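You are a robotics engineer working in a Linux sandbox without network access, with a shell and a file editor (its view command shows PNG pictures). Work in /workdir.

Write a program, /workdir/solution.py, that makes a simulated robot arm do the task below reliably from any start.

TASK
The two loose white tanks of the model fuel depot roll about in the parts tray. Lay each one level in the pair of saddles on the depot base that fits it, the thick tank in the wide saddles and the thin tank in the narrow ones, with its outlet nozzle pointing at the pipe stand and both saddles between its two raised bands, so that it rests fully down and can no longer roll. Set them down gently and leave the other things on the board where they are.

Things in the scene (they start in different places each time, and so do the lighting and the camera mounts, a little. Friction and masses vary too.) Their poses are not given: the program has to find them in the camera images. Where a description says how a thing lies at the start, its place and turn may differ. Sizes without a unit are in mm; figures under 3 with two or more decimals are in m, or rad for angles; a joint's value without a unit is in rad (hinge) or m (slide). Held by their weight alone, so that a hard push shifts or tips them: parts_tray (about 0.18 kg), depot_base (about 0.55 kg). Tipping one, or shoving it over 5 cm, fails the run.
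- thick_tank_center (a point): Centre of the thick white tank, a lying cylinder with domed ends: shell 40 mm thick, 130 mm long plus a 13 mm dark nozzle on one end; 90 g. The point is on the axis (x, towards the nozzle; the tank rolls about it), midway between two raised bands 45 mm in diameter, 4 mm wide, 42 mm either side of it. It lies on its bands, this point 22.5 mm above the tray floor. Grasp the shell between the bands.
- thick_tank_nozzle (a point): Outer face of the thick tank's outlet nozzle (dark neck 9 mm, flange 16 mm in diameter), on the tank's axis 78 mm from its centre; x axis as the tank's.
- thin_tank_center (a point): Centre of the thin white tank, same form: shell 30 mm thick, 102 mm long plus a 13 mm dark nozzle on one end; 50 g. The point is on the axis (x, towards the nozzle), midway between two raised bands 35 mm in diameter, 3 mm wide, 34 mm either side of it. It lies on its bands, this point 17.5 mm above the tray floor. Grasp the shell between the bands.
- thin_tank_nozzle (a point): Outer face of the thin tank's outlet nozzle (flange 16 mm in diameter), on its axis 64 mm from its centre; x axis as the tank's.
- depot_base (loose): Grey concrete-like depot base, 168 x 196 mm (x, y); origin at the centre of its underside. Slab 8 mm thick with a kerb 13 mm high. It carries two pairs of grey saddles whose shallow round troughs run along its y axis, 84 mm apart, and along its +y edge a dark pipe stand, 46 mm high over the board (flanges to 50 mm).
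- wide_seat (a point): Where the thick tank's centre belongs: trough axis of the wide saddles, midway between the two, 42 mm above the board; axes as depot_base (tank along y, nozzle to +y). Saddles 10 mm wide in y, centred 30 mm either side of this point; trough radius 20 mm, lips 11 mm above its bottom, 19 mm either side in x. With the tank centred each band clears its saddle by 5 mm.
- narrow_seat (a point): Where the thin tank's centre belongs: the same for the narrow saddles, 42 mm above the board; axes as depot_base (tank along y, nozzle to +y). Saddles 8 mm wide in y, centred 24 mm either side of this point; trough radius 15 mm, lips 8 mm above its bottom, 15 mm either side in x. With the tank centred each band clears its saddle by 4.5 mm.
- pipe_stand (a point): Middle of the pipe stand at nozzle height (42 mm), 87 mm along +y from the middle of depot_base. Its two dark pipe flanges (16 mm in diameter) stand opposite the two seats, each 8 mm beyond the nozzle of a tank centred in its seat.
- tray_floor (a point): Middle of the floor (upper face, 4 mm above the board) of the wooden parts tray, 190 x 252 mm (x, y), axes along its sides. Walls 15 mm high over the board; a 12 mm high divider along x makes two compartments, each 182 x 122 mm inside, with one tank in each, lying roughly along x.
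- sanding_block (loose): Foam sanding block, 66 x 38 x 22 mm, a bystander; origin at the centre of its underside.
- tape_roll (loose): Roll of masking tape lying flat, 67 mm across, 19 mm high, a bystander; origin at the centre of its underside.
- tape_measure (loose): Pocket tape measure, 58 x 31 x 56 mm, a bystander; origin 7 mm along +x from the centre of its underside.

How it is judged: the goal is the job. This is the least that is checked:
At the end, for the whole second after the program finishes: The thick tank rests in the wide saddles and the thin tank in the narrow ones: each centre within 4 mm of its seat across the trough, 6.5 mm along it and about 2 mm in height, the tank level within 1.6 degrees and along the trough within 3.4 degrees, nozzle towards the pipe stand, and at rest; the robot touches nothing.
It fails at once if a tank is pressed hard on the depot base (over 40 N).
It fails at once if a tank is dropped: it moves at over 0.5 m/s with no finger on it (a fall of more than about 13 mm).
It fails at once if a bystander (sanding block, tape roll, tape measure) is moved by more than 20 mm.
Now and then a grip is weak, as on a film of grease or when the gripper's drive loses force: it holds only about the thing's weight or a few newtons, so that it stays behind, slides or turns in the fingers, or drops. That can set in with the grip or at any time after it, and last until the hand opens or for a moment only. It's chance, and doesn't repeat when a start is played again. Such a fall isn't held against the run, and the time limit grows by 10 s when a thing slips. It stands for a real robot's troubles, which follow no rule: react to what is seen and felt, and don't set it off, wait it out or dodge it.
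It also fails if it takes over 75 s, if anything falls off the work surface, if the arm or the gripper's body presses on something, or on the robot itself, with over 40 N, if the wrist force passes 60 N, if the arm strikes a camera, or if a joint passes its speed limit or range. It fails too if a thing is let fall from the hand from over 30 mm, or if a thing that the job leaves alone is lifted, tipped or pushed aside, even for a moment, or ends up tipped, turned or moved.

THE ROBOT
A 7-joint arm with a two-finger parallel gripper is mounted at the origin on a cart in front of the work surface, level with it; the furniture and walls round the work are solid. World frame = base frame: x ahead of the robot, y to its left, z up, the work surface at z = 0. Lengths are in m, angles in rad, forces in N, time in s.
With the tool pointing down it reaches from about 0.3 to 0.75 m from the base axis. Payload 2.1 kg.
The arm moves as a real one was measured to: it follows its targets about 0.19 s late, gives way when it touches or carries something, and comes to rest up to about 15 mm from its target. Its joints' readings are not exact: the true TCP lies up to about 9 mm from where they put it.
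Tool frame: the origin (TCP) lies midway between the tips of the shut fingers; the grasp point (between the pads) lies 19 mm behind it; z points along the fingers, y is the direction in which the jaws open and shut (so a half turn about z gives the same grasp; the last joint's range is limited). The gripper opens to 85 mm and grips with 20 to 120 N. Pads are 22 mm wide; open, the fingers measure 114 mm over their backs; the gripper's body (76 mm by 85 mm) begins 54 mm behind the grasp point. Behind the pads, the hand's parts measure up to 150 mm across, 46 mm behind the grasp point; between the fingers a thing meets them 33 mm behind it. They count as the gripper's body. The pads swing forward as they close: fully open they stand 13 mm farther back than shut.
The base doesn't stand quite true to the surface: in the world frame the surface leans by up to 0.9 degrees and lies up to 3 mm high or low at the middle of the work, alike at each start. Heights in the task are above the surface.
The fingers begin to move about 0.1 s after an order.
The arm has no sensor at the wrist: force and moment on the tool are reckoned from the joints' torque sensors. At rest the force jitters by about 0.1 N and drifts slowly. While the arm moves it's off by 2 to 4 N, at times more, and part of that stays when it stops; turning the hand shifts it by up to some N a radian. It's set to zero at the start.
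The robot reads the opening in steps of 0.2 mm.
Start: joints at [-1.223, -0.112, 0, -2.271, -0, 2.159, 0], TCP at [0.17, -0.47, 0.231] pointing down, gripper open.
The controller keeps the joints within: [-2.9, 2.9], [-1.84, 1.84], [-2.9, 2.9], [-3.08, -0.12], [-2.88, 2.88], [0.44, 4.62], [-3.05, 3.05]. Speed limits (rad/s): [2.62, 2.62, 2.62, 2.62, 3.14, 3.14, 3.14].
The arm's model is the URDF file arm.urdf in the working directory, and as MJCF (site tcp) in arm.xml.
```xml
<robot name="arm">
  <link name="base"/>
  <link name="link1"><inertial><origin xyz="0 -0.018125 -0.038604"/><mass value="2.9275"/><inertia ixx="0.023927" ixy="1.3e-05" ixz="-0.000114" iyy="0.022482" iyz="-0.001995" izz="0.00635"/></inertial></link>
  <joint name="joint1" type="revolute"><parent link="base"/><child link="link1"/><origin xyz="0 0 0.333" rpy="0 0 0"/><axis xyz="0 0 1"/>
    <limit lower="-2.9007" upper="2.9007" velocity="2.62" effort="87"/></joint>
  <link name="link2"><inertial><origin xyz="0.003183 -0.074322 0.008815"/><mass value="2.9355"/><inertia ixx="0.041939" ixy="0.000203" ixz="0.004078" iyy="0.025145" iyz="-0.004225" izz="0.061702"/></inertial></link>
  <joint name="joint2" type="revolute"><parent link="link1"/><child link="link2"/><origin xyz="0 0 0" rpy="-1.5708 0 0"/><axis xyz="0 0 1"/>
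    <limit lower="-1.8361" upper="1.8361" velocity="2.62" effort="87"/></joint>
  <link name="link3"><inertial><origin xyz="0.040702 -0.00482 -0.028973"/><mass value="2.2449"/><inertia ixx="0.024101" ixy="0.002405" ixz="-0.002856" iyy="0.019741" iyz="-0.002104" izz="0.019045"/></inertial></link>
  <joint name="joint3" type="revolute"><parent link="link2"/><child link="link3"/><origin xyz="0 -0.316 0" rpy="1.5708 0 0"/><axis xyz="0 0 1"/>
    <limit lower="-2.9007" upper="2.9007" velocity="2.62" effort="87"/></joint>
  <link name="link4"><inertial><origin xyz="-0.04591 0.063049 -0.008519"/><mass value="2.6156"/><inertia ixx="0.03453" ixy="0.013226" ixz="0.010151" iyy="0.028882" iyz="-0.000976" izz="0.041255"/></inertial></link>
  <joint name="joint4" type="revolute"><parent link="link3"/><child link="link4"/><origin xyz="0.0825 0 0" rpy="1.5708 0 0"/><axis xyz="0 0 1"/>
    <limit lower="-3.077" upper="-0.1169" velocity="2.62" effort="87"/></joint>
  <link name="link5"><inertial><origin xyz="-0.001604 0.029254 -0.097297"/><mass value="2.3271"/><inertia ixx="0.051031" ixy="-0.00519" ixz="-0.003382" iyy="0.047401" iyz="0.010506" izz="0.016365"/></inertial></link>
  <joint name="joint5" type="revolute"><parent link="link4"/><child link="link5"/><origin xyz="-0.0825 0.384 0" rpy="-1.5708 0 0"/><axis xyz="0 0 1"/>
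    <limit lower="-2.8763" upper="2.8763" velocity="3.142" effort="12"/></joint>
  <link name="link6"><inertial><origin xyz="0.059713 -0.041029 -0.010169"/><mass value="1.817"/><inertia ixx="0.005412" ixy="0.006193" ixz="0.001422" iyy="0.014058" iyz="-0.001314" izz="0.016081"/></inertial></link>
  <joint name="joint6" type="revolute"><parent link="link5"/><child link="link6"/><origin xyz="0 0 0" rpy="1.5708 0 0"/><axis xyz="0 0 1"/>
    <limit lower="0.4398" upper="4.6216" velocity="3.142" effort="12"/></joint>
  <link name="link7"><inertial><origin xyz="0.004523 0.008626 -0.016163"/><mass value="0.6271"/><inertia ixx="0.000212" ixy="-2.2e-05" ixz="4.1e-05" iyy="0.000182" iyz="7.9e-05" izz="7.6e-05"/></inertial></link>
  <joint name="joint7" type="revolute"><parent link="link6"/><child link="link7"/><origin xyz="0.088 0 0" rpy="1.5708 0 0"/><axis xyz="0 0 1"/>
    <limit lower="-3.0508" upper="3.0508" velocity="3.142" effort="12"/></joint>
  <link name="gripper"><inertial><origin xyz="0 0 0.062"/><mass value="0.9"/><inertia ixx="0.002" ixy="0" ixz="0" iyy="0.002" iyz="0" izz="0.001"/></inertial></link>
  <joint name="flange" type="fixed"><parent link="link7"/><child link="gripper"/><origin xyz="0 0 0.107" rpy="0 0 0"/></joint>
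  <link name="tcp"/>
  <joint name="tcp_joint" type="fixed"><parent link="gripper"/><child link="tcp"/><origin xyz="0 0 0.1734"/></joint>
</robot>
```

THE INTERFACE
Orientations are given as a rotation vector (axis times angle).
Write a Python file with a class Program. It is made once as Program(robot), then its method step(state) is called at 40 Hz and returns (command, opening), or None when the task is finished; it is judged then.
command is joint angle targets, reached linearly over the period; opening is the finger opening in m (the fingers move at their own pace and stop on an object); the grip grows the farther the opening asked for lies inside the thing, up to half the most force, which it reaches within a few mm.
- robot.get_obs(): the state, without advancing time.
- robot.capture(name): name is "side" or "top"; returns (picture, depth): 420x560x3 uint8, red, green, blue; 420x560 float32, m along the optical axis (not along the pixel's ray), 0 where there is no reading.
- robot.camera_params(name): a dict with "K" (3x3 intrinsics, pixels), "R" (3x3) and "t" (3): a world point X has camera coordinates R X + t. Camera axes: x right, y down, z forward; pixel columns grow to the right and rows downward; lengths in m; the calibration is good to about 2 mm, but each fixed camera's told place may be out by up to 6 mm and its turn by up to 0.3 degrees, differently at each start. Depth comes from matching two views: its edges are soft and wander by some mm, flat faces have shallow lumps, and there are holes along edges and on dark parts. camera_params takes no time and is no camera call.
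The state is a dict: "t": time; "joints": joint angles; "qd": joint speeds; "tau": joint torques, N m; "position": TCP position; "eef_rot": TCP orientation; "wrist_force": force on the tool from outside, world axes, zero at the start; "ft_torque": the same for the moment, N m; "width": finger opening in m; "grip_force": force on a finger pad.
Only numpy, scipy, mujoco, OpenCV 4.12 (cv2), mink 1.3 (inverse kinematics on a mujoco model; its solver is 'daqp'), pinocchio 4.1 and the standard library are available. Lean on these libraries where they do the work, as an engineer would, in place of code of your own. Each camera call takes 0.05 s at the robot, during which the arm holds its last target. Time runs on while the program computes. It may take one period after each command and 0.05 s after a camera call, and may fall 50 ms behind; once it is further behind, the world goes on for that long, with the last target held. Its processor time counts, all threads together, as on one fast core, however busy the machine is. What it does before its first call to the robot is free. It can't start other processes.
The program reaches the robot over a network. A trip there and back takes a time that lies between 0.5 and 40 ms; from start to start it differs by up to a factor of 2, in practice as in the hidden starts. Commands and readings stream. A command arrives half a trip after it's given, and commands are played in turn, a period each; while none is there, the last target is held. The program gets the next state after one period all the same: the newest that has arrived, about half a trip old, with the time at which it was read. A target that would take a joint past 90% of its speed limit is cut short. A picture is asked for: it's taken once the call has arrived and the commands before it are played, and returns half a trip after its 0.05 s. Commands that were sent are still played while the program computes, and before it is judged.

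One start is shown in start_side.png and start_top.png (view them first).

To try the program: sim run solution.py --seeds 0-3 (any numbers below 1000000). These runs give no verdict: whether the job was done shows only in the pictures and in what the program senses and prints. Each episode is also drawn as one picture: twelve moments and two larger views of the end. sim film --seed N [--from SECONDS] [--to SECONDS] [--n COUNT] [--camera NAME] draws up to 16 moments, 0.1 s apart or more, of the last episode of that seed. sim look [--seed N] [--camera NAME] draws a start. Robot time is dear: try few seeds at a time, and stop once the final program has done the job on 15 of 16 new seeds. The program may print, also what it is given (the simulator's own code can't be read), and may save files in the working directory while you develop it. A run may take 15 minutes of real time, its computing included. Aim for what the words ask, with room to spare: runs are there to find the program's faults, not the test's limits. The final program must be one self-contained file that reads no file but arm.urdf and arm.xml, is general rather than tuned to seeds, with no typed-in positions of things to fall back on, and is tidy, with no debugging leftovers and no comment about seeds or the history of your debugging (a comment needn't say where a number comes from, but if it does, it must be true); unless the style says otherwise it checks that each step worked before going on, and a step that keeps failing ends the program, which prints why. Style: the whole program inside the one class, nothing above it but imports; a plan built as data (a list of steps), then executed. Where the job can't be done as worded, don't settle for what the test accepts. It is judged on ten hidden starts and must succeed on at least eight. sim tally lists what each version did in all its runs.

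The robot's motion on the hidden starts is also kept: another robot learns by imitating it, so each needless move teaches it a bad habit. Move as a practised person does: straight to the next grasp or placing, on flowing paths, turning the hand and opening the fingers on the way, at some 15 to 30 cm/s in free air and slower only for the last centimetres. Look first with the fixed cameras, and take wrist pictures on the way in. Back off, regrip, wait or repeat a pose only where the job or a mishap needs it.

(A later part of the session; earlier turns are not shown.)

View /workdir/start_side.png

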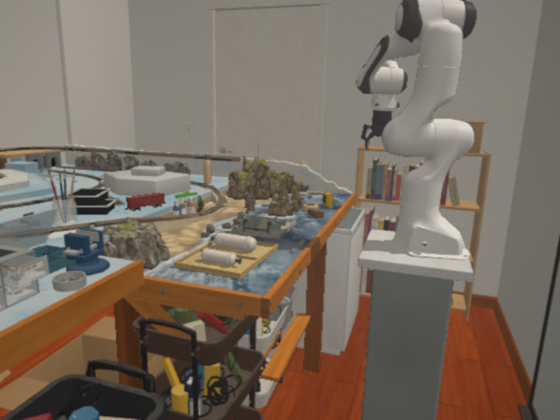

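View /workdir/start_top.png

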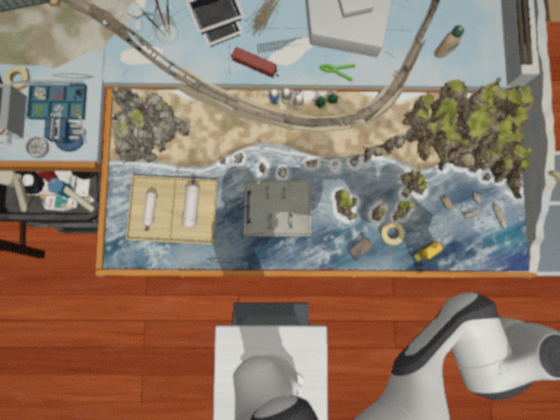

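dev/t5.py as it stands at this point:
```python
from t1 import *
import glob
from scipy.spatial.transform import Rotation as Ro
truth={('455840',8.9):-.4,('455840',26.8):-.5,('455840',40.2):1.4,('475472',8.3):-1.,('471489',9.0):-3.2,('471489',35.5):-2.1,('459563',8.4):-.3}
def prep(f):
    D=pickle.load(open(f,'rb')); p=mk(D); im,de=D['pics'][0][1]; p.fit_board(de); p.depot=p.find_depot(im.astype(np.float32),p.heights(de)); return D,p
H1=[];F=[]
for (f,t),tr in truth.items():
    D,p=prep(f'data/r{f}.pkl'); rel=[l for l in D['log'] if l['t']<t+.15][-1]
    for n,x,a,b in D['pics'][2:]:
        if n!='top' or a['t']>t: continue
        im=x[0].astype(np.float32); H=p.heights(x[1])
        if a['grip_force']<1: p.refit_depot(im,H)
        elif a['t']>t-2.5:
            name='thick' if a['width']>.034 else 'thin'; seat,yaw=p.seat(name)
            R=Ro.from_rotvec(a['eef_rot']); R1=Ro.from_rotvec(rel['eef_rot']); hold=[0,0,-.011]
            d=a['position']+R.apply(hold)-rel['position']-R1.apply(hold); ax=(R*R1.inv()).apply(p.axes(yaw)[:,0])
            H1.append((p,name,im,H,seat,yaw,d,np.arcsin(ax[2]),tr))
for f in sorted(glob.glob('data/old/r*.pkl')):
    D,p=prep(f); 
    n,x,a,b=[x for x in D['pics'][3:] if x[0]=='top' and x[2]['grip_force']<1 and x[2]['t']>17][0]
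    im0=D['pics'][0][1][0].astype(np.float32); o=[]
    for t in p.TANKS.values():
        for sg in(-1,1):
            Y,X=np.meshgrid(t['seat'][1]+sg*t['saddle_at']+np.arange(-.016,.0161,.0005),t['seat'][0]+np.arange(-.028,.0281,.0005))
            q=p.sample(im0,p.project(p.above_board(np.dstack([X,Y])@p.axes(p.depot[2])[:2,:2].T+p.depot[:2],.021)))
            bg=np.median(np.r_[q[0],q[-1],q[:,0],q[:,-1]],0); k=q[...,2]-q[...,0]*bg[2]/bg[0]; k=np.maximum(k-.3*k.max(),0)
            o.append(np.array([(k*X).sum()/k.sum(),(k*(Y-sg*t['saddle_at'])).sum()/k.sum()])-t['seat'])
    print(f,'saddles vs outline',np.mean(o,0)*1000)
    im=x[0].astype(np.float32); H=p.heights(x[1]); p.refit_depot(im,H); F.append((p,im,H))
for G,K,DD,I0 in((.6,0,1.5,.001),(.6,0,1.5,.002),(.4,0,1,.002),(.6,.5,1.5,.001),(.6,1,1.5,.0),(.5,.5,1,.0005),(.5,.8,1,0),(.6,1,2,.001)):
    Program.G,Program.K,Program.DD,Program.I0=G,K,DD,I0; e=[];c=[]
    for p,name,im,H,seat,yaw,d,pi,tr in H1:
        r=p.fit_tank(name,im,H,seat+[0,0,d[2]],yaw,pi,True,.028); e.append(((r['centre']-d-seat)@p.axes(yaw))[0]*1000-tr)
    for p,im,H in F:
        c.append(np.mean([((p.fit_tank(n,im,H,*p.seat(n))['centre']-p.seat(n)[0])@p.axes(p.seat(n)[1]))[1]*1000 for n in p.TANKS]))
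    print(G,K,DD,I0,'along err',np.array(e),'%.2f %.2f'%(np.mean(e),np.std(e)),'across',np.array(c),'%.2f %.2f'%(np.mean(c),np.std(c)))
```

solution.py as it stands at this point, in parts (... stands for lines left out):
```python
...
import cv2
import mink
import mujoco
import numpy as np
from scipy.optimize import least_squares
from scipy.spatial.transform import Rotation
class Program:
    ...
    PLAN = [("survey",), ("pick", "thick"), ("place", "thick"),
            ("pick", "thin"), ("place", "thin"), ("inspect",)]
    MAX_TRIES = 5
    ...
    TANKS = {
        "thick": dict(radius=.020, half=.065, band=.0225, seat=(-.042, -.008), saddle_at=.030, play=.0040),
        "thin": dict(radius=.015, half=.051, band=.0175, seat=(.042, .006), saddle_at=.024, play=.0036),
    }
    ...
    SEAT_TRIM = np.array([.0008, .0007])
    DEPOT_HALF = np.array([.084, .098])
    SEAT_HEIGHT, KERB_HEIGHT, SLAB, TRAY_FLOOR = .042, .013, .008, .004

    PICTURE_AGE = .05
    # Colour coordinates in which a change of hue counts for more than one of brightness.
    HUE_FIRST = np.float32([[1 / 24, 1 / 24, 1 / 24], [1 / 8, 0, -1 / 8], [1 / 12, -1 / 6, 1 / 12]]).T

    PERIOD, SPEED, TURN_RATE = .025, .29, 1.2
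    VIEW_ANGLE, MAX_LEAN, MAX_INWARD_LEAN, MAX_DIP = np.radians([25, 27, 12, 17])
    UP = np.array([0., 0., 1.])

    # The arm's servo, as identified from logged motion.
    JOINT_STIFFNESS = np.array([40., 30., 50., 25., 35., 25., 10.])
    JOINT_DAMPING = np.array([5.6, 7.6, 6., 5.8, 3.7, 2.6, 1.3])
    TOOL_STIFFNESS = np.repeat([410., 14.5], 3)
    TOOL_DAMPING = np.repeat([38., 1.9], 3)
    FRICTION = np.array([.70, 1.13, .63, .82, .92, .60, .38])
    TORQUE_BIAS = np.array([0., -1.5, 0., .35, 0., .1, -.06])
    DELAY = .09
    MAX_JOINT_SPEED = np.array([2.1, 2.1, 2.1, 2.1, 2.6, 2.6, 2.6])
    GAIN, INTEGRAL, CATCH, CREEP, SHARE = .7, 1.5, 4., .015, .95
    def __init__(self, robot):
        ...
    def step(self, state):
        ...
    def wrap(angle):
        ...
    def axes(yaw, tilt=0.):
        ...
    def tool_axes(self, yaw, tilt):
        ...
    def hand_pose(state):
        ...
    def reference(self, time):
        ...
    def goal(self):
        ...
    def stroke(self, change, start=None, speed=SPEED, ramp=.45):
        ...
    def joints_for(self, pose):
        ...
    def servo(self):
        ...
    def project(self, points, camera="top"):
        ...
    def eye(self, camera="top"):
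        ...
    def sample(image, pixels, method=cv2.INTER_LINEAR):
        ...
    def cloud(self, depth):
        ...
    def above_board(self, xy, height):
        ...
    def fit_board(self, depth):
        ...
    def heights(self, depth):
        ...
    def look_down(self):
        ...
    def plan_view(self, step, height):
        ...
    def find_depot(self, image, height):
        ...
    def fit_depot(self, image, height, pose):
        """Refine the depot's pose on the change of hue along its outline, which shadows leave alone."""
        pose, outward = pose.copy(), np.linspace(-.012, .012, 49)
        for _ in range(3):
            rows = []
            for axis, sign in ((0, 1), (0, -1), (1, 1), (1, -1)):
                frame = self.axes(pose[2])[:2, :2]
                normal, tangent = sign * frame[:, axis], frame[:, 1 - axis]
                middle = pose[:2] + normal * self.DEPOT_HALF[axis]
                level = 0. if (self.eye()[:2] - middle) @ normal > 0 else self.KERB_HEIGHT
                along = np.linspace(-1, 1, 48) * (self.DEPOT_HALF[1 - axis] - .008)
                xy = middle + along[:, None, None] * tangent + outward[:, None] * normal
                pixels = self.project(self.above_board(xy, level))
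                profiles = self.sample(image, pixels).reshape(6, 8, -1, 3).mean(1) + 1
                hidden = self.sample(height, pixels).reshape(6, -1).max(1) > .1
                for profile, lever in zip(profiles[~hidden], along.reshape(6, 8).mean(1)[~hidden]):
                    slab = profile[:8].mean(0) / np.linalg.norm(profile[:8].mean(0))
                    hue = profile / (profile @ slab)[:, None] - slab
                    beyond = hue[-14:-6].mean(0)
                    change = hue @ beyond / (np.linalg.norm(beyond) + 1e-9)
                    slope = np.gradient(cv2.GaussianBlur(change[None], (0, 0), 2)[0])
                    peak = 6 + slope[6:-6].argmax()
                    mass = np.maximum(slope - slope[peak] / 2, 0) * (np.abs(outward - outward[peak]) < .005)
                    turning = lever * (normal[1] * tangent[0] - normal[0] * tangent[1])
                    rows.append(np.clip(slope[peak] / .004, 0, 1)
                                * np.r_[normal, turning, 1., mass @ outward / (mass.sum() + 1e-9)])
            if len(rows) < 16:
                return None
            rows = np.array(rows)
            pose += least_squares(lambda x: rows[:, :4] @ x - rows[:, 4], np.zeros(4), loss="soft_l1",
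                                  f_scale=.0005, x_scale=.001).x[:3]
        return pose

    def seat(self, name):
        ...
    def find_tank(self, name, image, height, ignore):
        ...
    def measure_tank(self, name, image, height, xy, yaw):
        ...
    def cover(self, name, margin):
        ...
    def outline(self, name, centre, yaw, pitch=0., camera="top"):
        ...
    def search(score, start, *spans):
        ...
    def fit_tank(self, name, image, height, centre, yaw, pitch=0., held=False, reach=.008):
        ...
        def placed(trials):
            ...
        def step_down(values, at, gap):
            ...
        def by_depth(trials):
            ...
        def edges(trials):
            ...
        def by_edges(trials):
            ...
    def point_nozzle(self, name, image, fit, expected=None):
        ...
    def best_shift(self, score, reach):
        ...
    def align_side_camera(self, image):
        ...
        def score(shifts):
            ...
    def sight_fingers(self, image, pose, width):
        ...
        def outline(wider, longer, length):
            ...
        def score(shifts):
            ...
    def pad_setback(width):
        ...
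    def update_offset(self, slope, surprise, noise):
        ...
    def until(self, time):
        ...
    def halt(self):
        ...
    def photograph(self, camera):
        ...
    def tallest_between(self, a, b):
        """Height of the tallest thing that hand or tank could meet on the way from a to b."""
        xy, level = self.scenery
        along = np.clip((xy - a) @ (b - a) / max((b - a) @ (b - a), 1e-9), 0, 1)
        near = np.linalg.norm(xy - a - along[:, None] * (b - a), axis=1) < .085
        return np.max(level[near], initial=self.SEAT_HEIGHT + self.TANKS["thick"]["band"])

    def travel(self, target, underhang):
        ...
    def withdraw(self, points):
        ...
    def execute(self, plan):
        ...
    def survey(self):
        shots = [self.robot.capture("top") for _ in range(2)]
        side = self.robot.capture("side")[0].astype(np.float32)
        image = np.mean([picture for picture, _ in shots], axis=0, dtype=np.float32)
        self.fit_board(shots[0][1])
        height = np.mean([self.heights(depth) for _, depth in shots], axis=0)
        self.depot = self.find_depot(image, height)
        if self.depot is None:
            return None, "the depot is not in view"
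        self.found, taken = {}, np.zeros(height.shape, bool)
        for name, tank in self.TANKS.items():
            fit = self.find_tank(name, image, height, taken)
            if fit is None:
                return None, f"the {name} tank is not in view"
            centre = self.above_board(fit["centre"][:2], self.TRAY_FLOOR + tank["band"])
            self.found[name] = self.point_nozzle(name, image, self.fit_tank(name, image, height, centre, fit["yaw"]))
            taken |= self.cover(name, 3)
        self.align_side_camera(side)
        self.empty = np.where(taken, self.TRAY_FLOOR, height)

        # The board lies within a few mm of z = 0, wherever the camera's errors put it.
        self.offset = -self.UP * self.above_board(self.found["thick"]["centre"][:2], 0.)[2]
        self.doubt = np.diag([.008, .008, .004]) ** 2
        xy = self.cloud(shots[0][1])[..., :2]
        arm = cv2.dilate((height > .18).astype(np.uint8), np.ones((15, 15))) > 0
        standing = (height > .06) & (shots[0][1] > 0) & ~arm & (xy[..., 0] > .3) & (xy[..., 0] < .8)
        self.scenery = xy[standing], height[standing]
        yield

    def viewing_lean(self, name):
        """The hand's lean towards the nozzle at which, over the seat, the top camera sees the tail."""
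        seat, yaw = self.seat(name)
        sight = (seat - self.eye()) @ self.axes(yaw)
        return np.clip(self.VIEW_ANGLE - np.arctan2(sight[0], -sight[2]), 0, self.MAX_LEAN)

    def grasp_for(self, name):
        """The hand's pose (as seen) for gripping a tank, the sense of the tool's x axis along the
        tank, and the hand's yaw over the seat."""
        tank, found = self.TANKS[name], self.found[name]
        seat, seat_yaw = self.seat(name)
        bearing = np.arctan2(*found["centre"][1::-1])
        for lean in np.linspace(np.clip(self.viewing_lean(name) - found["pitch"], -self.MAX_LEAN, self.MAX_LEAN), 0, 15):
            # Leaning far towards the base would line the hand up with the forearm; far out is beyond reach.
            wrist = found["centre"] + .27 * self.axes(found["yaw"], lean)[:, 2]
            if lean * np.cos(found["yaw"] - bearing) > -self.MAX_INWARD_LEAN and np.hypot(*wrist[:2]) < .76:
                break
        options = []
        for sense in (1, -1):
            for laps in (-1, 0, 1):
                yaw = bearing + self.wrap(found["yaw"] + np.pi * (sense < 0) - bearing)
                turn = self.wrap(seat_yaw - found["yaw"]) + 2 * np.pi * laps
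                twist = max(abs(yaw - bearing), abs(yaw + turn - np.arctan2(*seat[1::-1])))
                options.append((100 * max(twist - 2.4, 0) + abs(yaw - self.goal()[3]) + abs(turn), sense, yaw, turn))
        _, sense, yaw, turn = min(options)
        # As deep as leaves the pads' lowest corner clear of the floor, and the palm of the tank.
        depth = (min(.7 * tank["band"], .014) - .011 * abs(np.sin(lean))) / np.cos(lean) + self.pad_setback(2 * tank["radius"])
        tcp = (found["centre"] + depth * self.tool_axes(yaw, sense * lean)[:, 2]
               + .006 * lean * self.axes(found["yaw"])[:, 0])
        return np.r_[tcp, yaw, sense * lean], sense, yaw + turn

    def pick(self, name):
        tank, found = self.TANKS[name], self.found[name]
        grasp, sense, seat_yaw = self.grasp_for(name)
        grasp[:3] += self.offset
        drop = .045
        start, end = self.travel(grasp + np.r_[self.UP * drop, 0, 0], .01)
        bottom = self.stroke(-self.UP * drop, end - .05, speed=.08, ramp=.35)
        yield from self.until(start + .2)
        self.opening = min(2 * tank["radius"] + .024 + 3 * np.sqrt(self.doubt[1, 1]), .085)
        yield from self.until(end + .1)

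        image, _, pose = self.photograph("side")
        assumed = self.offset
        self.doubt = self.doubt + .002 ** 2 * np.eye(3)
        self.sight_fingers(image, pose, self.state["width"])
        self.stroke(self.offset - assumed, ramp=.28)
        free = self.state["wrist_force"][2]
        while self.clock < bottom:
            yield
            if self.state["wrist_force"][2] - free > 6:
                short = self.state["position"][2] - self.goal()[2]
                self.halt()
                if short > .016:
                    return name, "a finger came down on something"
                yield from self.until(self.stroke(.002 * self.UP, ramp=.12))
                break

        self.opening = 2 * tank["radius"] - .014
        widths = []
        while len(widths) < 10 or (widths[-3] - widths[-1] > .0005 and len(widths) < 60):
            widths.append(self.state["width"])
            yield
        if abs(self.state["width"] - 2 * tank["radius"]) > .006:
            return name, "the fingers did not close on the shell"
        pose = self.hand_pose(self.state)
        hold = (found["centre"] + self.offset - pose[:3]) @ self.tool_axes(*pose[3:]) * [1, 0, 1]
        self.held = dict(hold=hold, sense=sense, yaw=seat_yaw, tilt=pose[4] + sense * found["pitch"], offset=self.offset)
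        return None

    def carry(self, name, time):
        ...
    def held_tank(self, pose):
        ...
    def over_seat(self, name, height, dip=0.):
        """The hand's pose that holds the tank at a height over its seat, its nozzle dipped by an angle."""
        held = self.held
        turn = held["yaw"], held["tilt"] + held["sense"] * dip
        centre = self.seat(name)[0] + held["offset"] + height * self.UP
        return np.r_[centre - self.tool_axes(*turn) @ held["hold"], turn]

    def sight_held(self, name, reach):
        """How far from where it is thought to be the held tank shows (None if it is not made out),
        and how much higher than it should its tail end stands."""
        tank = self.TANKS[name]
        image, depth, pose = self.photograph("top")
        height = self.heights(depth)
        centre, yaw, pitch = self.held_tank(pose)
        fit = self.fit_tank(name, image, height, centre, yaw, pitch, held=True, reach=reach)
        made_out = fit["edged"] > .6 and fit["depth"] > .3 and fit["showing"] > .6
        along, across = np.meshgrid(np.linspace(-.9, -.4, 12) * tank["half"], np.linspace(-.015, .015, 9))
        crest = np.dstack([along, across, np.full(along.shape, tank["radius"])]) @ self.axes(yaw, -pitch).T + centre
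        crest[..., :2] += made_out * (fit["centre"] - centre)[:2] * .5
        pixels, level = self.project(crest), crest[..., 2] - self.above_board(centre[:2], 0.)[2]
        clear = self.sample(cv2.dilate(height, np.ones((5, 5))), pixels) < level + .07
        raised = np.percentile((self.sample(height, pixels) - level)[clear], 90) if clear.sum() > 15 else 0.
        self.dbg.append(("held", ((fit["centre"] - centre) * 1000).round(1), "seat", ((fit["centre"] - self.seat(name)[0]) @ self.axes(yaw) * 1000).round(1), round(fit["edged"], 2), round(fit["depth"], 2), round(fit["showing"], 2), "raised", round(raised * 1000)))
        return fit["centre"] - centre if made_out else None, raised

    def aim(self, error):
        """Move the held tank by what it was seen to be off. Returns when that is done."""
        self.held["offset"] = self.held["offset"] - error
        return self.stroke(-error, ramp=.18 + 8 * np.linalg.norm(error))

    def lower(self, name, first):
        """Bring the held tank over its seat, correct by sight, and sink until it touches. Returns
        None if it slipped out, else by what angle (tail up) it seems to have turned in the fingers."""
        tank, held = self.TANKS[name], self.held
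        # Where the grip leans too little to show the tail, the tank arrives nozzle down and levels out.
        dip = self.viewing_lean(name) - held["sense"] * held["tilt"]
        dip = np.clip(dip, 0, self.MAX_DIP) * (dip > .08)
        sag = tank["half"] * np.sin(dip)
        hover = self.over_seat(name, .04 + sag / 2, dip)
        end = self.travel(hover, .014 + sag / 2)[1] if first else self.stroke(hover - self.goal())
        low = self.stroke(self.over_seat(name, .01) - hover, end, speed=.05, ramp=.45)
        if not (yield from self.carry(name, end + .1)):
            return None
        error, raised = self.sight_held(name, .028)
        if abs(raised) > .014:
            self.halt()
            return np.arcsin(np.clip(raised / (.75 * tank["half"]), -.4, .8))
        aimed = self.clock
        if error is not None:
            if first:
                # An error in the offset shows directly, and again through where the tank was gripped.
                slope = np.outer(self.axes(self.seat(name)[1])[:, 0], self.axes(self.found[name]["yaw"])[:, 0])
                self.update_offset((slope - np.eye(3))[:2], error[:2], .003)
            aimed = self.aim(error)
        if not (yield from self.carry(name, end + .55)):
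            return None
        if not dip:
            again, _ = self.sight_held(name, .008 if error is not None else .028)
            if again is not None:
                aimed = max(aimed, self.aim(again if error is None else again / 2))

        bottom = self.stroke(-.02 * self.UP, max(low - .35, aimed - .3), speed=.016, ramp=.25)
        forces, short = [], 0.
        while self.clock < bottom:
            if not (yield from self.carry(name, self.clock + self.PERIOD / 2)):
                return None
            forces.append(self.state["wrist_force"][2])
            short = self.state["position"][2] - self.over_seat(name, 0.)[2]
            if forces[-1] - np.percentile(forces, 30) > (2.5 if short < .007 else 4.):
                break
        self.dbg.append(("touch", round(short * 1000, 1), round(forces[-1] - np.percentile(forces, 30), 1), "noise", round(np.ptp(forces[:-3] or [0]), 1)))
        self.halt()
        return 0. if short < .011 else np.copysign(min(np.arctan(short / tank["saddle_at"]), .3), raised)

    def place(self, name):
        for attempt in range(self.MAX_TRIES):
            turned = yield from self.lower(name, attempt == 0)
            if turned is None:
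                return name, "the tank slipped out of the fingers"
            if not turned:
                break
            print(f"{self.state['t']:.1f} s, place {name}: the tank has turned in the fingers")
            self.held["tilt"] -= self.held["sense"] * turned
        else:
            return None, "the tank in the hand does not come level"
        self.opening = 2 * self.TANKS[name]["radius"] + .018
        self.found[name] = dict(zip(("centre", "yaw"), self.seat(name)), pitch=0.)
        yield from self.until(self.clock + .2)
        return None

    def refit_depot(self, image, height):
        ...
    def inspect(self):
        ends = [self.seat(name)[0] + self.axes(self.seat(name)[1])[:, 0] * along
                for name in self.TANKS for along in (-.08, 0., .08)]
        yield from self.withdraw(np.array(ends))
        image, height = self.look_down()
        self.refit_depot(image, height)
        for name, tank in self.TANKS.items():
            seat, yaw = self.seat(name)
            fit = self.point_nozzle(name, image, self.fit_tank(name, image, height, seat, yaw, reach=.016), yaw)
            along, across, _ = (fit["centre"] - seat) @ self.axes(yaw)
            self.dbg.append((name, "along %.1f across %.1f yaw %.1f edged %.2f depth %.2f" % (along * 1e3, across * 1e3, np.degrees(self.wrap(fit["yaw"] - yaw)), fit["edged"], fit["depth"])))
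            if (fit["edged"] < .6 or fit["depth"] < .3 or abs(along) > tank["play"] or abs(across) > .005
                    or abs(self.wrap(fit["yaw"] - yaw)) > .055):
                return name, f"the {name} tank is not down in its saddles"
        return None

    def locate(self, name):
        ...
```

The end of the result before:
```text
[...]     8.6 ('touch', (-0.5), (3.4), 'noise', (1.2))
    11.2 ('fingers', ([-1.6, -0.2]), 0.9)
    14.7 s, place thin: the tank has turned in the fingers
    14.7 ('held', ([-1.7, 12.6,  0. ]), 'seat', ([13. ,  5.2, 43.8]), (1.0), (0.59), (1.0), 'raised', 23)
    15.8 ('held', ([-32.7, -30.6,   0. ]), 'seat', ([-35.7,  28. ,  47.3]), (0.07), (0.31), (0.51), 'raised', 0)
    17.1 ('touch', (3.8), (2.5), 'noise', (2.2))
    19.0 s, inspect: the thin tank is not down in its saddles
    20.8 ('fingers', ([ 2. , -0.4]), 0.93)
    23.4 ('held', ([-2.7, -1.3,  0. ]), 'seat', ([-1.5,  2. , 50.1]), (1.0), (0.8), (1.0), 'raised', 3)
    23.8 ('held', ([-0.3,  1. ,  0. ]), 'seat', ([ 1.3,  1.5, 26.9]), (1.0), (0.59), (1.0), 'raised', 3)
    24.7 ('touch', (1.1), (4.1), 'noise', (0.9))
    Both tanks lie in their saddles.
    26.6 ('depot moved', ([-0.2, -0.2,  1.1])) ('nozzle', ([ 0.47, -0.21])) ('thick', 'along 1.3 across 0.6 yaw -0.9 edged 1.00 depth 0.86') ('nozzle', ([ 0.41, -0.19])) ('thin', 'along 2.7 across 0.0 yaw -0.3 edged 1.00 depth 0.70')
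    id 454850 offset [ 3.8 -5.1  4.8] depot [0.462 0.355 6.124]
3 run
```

```bash
cd /workdir; python - <<'E'
s=open('solution.py').read()
def rep(a,b):
    global s
    assert a in s,a
    s=s.replace(a,b)
rep("np.radians([25, 27, 12, 17])","np.radians([25, 27, 12, 35])")
rep('''            # Leaning far towards the base would line the hand up with the forearm; far out is beyond reach.
            wrist = found["centre"] + .27 * self.axes(found["yaw"], lean)[:, 2]
            if lean * np.cos(found["yaw"] - bearing) > -self.MAX_INWARD_LEAN and np.hypot(*wrist[:2]) < .76:
                break
''','''            # Leaning far towards the base would line the hand up with the forearm; far out is beyond reach.
            hand = found["centre"] + np.outer(np.linspace(.06, .27, 8), self.axes(found["yaw"], lean)[:, 2])
            if (lean * np.cos(found["yaw"] - bearing) > -self.MAX_INWARD_LEAN and np.hypot(*hand[-1, :2]) < .76
                    and np.linalg.norm(self.scenery[:, None] - hand, axis=2).min(initial=1.) > .065):
                break
''')
rep("self.scenery = xy[standing], height[standing]","self.scenery = np.c_[xy[standing], height[standing]]")
rep("xy, level = self.scenery\n","xy, level = self.scenery[:, :2], self.scenery[:, 2]\n")
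rep('''        turn = held["yaw"], held["tilt"] + held["sense"] * dip
        centre = self.seat(name)[0] + held["offset"] + height * self.UP
''','''        seat, yaw = self.seat(name)
        turn = (held["yaw"] + self.wrap(yaw + np.pi * (held["sense"] < 0) - held["yaw"]),
                held["tilt"] + held["sense"] * dip)
        centre = seat + held["offset"] + height * self.UP
''')
rep('''        centre, yaw, pitch = self.held_tank(pose)
''','''        if self.held["from_depot"]:
            self.refit_depot(image, height)
        centre, yaw, pitch = self.held_tank(pose)
''')
rep('''offset=self.offset)
        return None''','''offset=self.offset,
                         from_depot=np.linalg.norm(found["centre"][:2] - self.depot[:2]) < .16)
        return None''')
rep("if len(rows) < 16:","if len(rows) < 11:")
rep('''    def aim(self, error):
        """Move the held tank by what it was seen to be off. Returns when that is done."""
        self.held["offset"] = self.held["offset"] - error
        return self.stroke(-error, ramp=.18 + 8 * np.linalg.norm(error))
''','''    def aim(self, name, error):
        """Move the held tank by what it was seen to be off. Returns when that is done."""
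        self.held["offset"] = self.held["offset"] - error
        change = self.over_seat(name, .01) - self.goal()
        return self.stroke(change, ramp=.18 + 8 * np.linalg.norm(change[:3]))
''')
s=s.replace("self.aim(error)","self.aim(name, error)").replace("self.aim(again","self.aim(name, again")
rep('''None if it slipped out, else by what angle (tail up) it seems to have turned in the fingers."""''','''None if it slipped out; else how far short of the seat it stopped, and by what angle (tail up)
        it seems to have turned in the fingers."""''')
rep("def lower(self, name, first):","def lower(self, name, first, last):")
rep('''        if abs(raised) > .014:
            self.halt()
            return np.arcsin(np.clip(raised / (.75 * tank["half"]), -.4, .8))
''','''        turned = np.arcsin(np.clip(raised / (.65 * tank["half"]), -.35, .7))
        if abs(raised) > .014 and not last:
            self.halt()
            return .04, turned
''')
rep('''return 0. if short < .011 else np.copysign(min(np.arctan(short / tank["saddle_at"]), .3), raised)''','''return short, turned * (abs(raised) > .007)''')
a=s.index("        for attempt in range(self.MAX_TRIES):"); b=s.index('        self.opening = 2 * self.TANKS[name]["radius"] + .018\n        self.found')
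s=s[:a]+'''        """Lay the held tank down. One that will not sink home is let go where it rests, for `inspect`."""
        held = self.held
        for attempt in range(3):
            outcome = yield from self.lower(name, first=attempt == 0, last=attempt == 2)
            if outcome is None:
                return name, "the tank slipped out of the fingers"
            short, turned = outcome
            if short < .011 or attempt == 2:
                break
            print(f"{self.state['t']:.1f} s, place {name}: the tank sits askew in the fingers")
            held["tilt"] = held["sense"] * np.clip(held["sense"] * held["tilt"] - turned, -.25, .6)
'''+s[b:]
open('solution.py','w').write(s)
s=open('dev/t5.py').read()
s=s.replace("data/r{f}","data/probe/r{f}")
s=s[:s.index("for f in sorted(glob")]+'''
for f in sorted(glob.glob('data/old/r*.pkl')+glob.glob('data/r4*.pkl')):
    D,p=prep(f); lg=D['log']; pend={}
    for n,x,a,b in D['pics'][2:]:
        if n!='top' or a['t']>21: continue
        im=x[0].astype(np.float32); H=p.heights(x[1])
        if a['grip_force']>5:
            name='thick' if a['width']>.034 else 'thin'; seat,yaw=p.seat(name)
            rel=next(l for l in lg if l['t']>a['t'] and l['op']>.04)
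            R=Ro.from_rotvec(a['eef_rot']); R1=Ro.from_rotvec(rel['eef_rot']); hold=[0,0,-.011]
            d=a['position']+R.apply(hold)-rel['position']-R1.apply(hold); ax=(R*R1.inv()).apply(p.axes(yaw)[:,0])
            pend.setdefault(name,[]).append((p,name,im,H,seat,yaw,d,np.arcsin(ax[2])))
            dp=p.fit_depot(im,H,p.depot); print('hover depot',f[-10:-4],name,None if dp is None else (dp-p.depot)*1000)
        elif len(pend)==2:
            for name in pend:
                seat,yaw=p.seat(name); r=p.fit_tank(name,im,H,seat,yaw); e=((r['centre']-seat)@p.axes(yaw))[0]*1000
                if abs(e)<5 and r['showing']>.9: F+=[h+(e,) for h in pend[name]]
            break
for nm,S in(('probe',H1),('final',F)):
    E=[]
    for p,name,im,H,seat,yaw,d,pi,tr in S:
        r=p.fit_tank(name,im,H,seat+[0,0,d[2]],yaw,pi,True,.028); e=((r['centre']-d-seat)@p.axes(yaw))[0]*1000-tr
        if abs(e)<6: E.append((e,r['inset']*1000))
    E=np.array(E); print(nm,len(E),E.mean(0),'inset sd',E[:,1].std(),[ (k,round(np.std(E[:,0]+k*E[:,1]),2)) for k in(-.5,0,.3,.6,1)])
'''
open('dev/t5.py','w').write(s)
E
mkdir -p data/probe; mv data/r455840.pkl data/r459563.pkl data/r471489.pkl data/r475472.pkl data/probe/; OMP_NUM_THREADS=1 python dev/t5.py
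```

```text
hover depot 438331 thick [ 0.1 -0.1 -0.1]
hover depot 438331 thick [-0.1  0.2  1.8]
hover depot 438331 thin [-0.   0.1  2.5]
hover depot 438331 thin [0.  0.3 0.3]
hover depot 448725 thick [-0.5  0.1 11.9]
hover depot 448725 thick [-0.3 -0.1 10.8]
hover depot 448725 thin None
hover depot 448725 thin None
hover depot 449083 thick [ 0.2 -0.3 -1.6]
hover depot 449083 thick [ 0.1 -0.2 -0.1]
hover depot 449083 thin None
hover depot 449083 thin None
hover depot 452071 thick [0.  0.2 1. ]
hover depot 452071 thick [-0.1  0.3  3.6]
hover depot 452071 thin [0.1 0.2 2.4]
hover depot 454850 thick [ 0.3 -0.  -4.6]
hover depot 454850 thick [-0.6  1.1 -1.6]
hover depot 454850 thin None
hover depot 454850 thin None
hover depot 455840 thick [-0.2 -0.3 -1.1]
hover depot 455840 thick [-0.1 -0.6 -1.6]
hover depot 455840 thin [-0.5  1.  10.3]
hover depot 461160 thick [-0.1  0.3  1.6]
hover depot 461160 thick [0.1 0.1 1.6]
hover depot 461160 thin None
hover depot 461160 thin None
hover depot 462806 thick [-0.2  0.7  6.1]
hover depot 462806 thick [-0.3  0.7  6.9]
hover depot 462806 thin [-0.4  0.6  6.3]
hover depot 462806 thin [-0.5  0.3  7.4]
hover depot 471483 thick [-0.1 -0.4  3.5]
hover depot 471483 thick [ 0.1 -0.5  3.7]
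hover depot 471483 thin [-0.4 -0.3  4.5]
hover depot 471483 thin None
hover depot 471489 thick [ 0.3 -1.   6. ]
hover depot 471489 thick [ 0.6 -0.8  2.8]
hover depot 471489 thin [ 0.8  0.  -5.6]
hover depot 475472 thick [-0.6  1.3 -0.5]
hover depot 475472 thick [-1.1  1.8  1.7]
hover depot 475472 thin [-0.9  1.9 -4.2]
hover depot 475472 thin [-0.8  1.9 -4.2]
hover depot 438331 thick [ 0.1 -0.1 -0.3]
hover depot 438331 thick [-0.1  0.2  1.7]
hover depot 449083 thick [ 0.2 -0.4 -0.6]
hover depot 449083 thick [ 0.1 -0.5  2.6]
hover depot 449083 thin [-0.4 -0.7  6.7]
hover depot 454850 thick [ 0.2  0.  -4.7]
hover depot 454850 thick [ 0.1  0.3 -3.8]
hover depot 454850 thin None
hover depot 454850 thin None
hover depot 461160 thick [-0.1  0.2  2.7]
hover depot 461160 thick [-0.   0.   1.5]
hover depot 462806 thick [-0.2  0.5  5.9]
hover depot 462806 thick [-0.3  0.7  4.5]
hover depot 462806 thin [-0.6  0.3 10.6]
hover depot 462806 thin [-0.6  0.4  9.2]
hover depot 462806 thin [-0.7  0.5 10.8]
hover depot 471483 thick [ -2.2  -0.6 -11.8]
hover depot 471483 thick [ -2.1  -0.5 -10.3]
probe 13 [0.2 2.2] inset sd 0.9730693219526776 [(-0.5, np.float64(1.1)), (0, np.float64(1.21)), (0.3, np.float64(1.36)), (0.6, np.float64(1.55)), (1, np.float64(1.85))]
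final 40 [0.4 1.6] inset sd 0.8757139944068497 [(-0.5, np.float64(1.68)), (0, np.float64(1.53)), (0.3, np.float64(1.48)), (0.6, np.float64(1.49)), (1, np.float64(1.57))]
```

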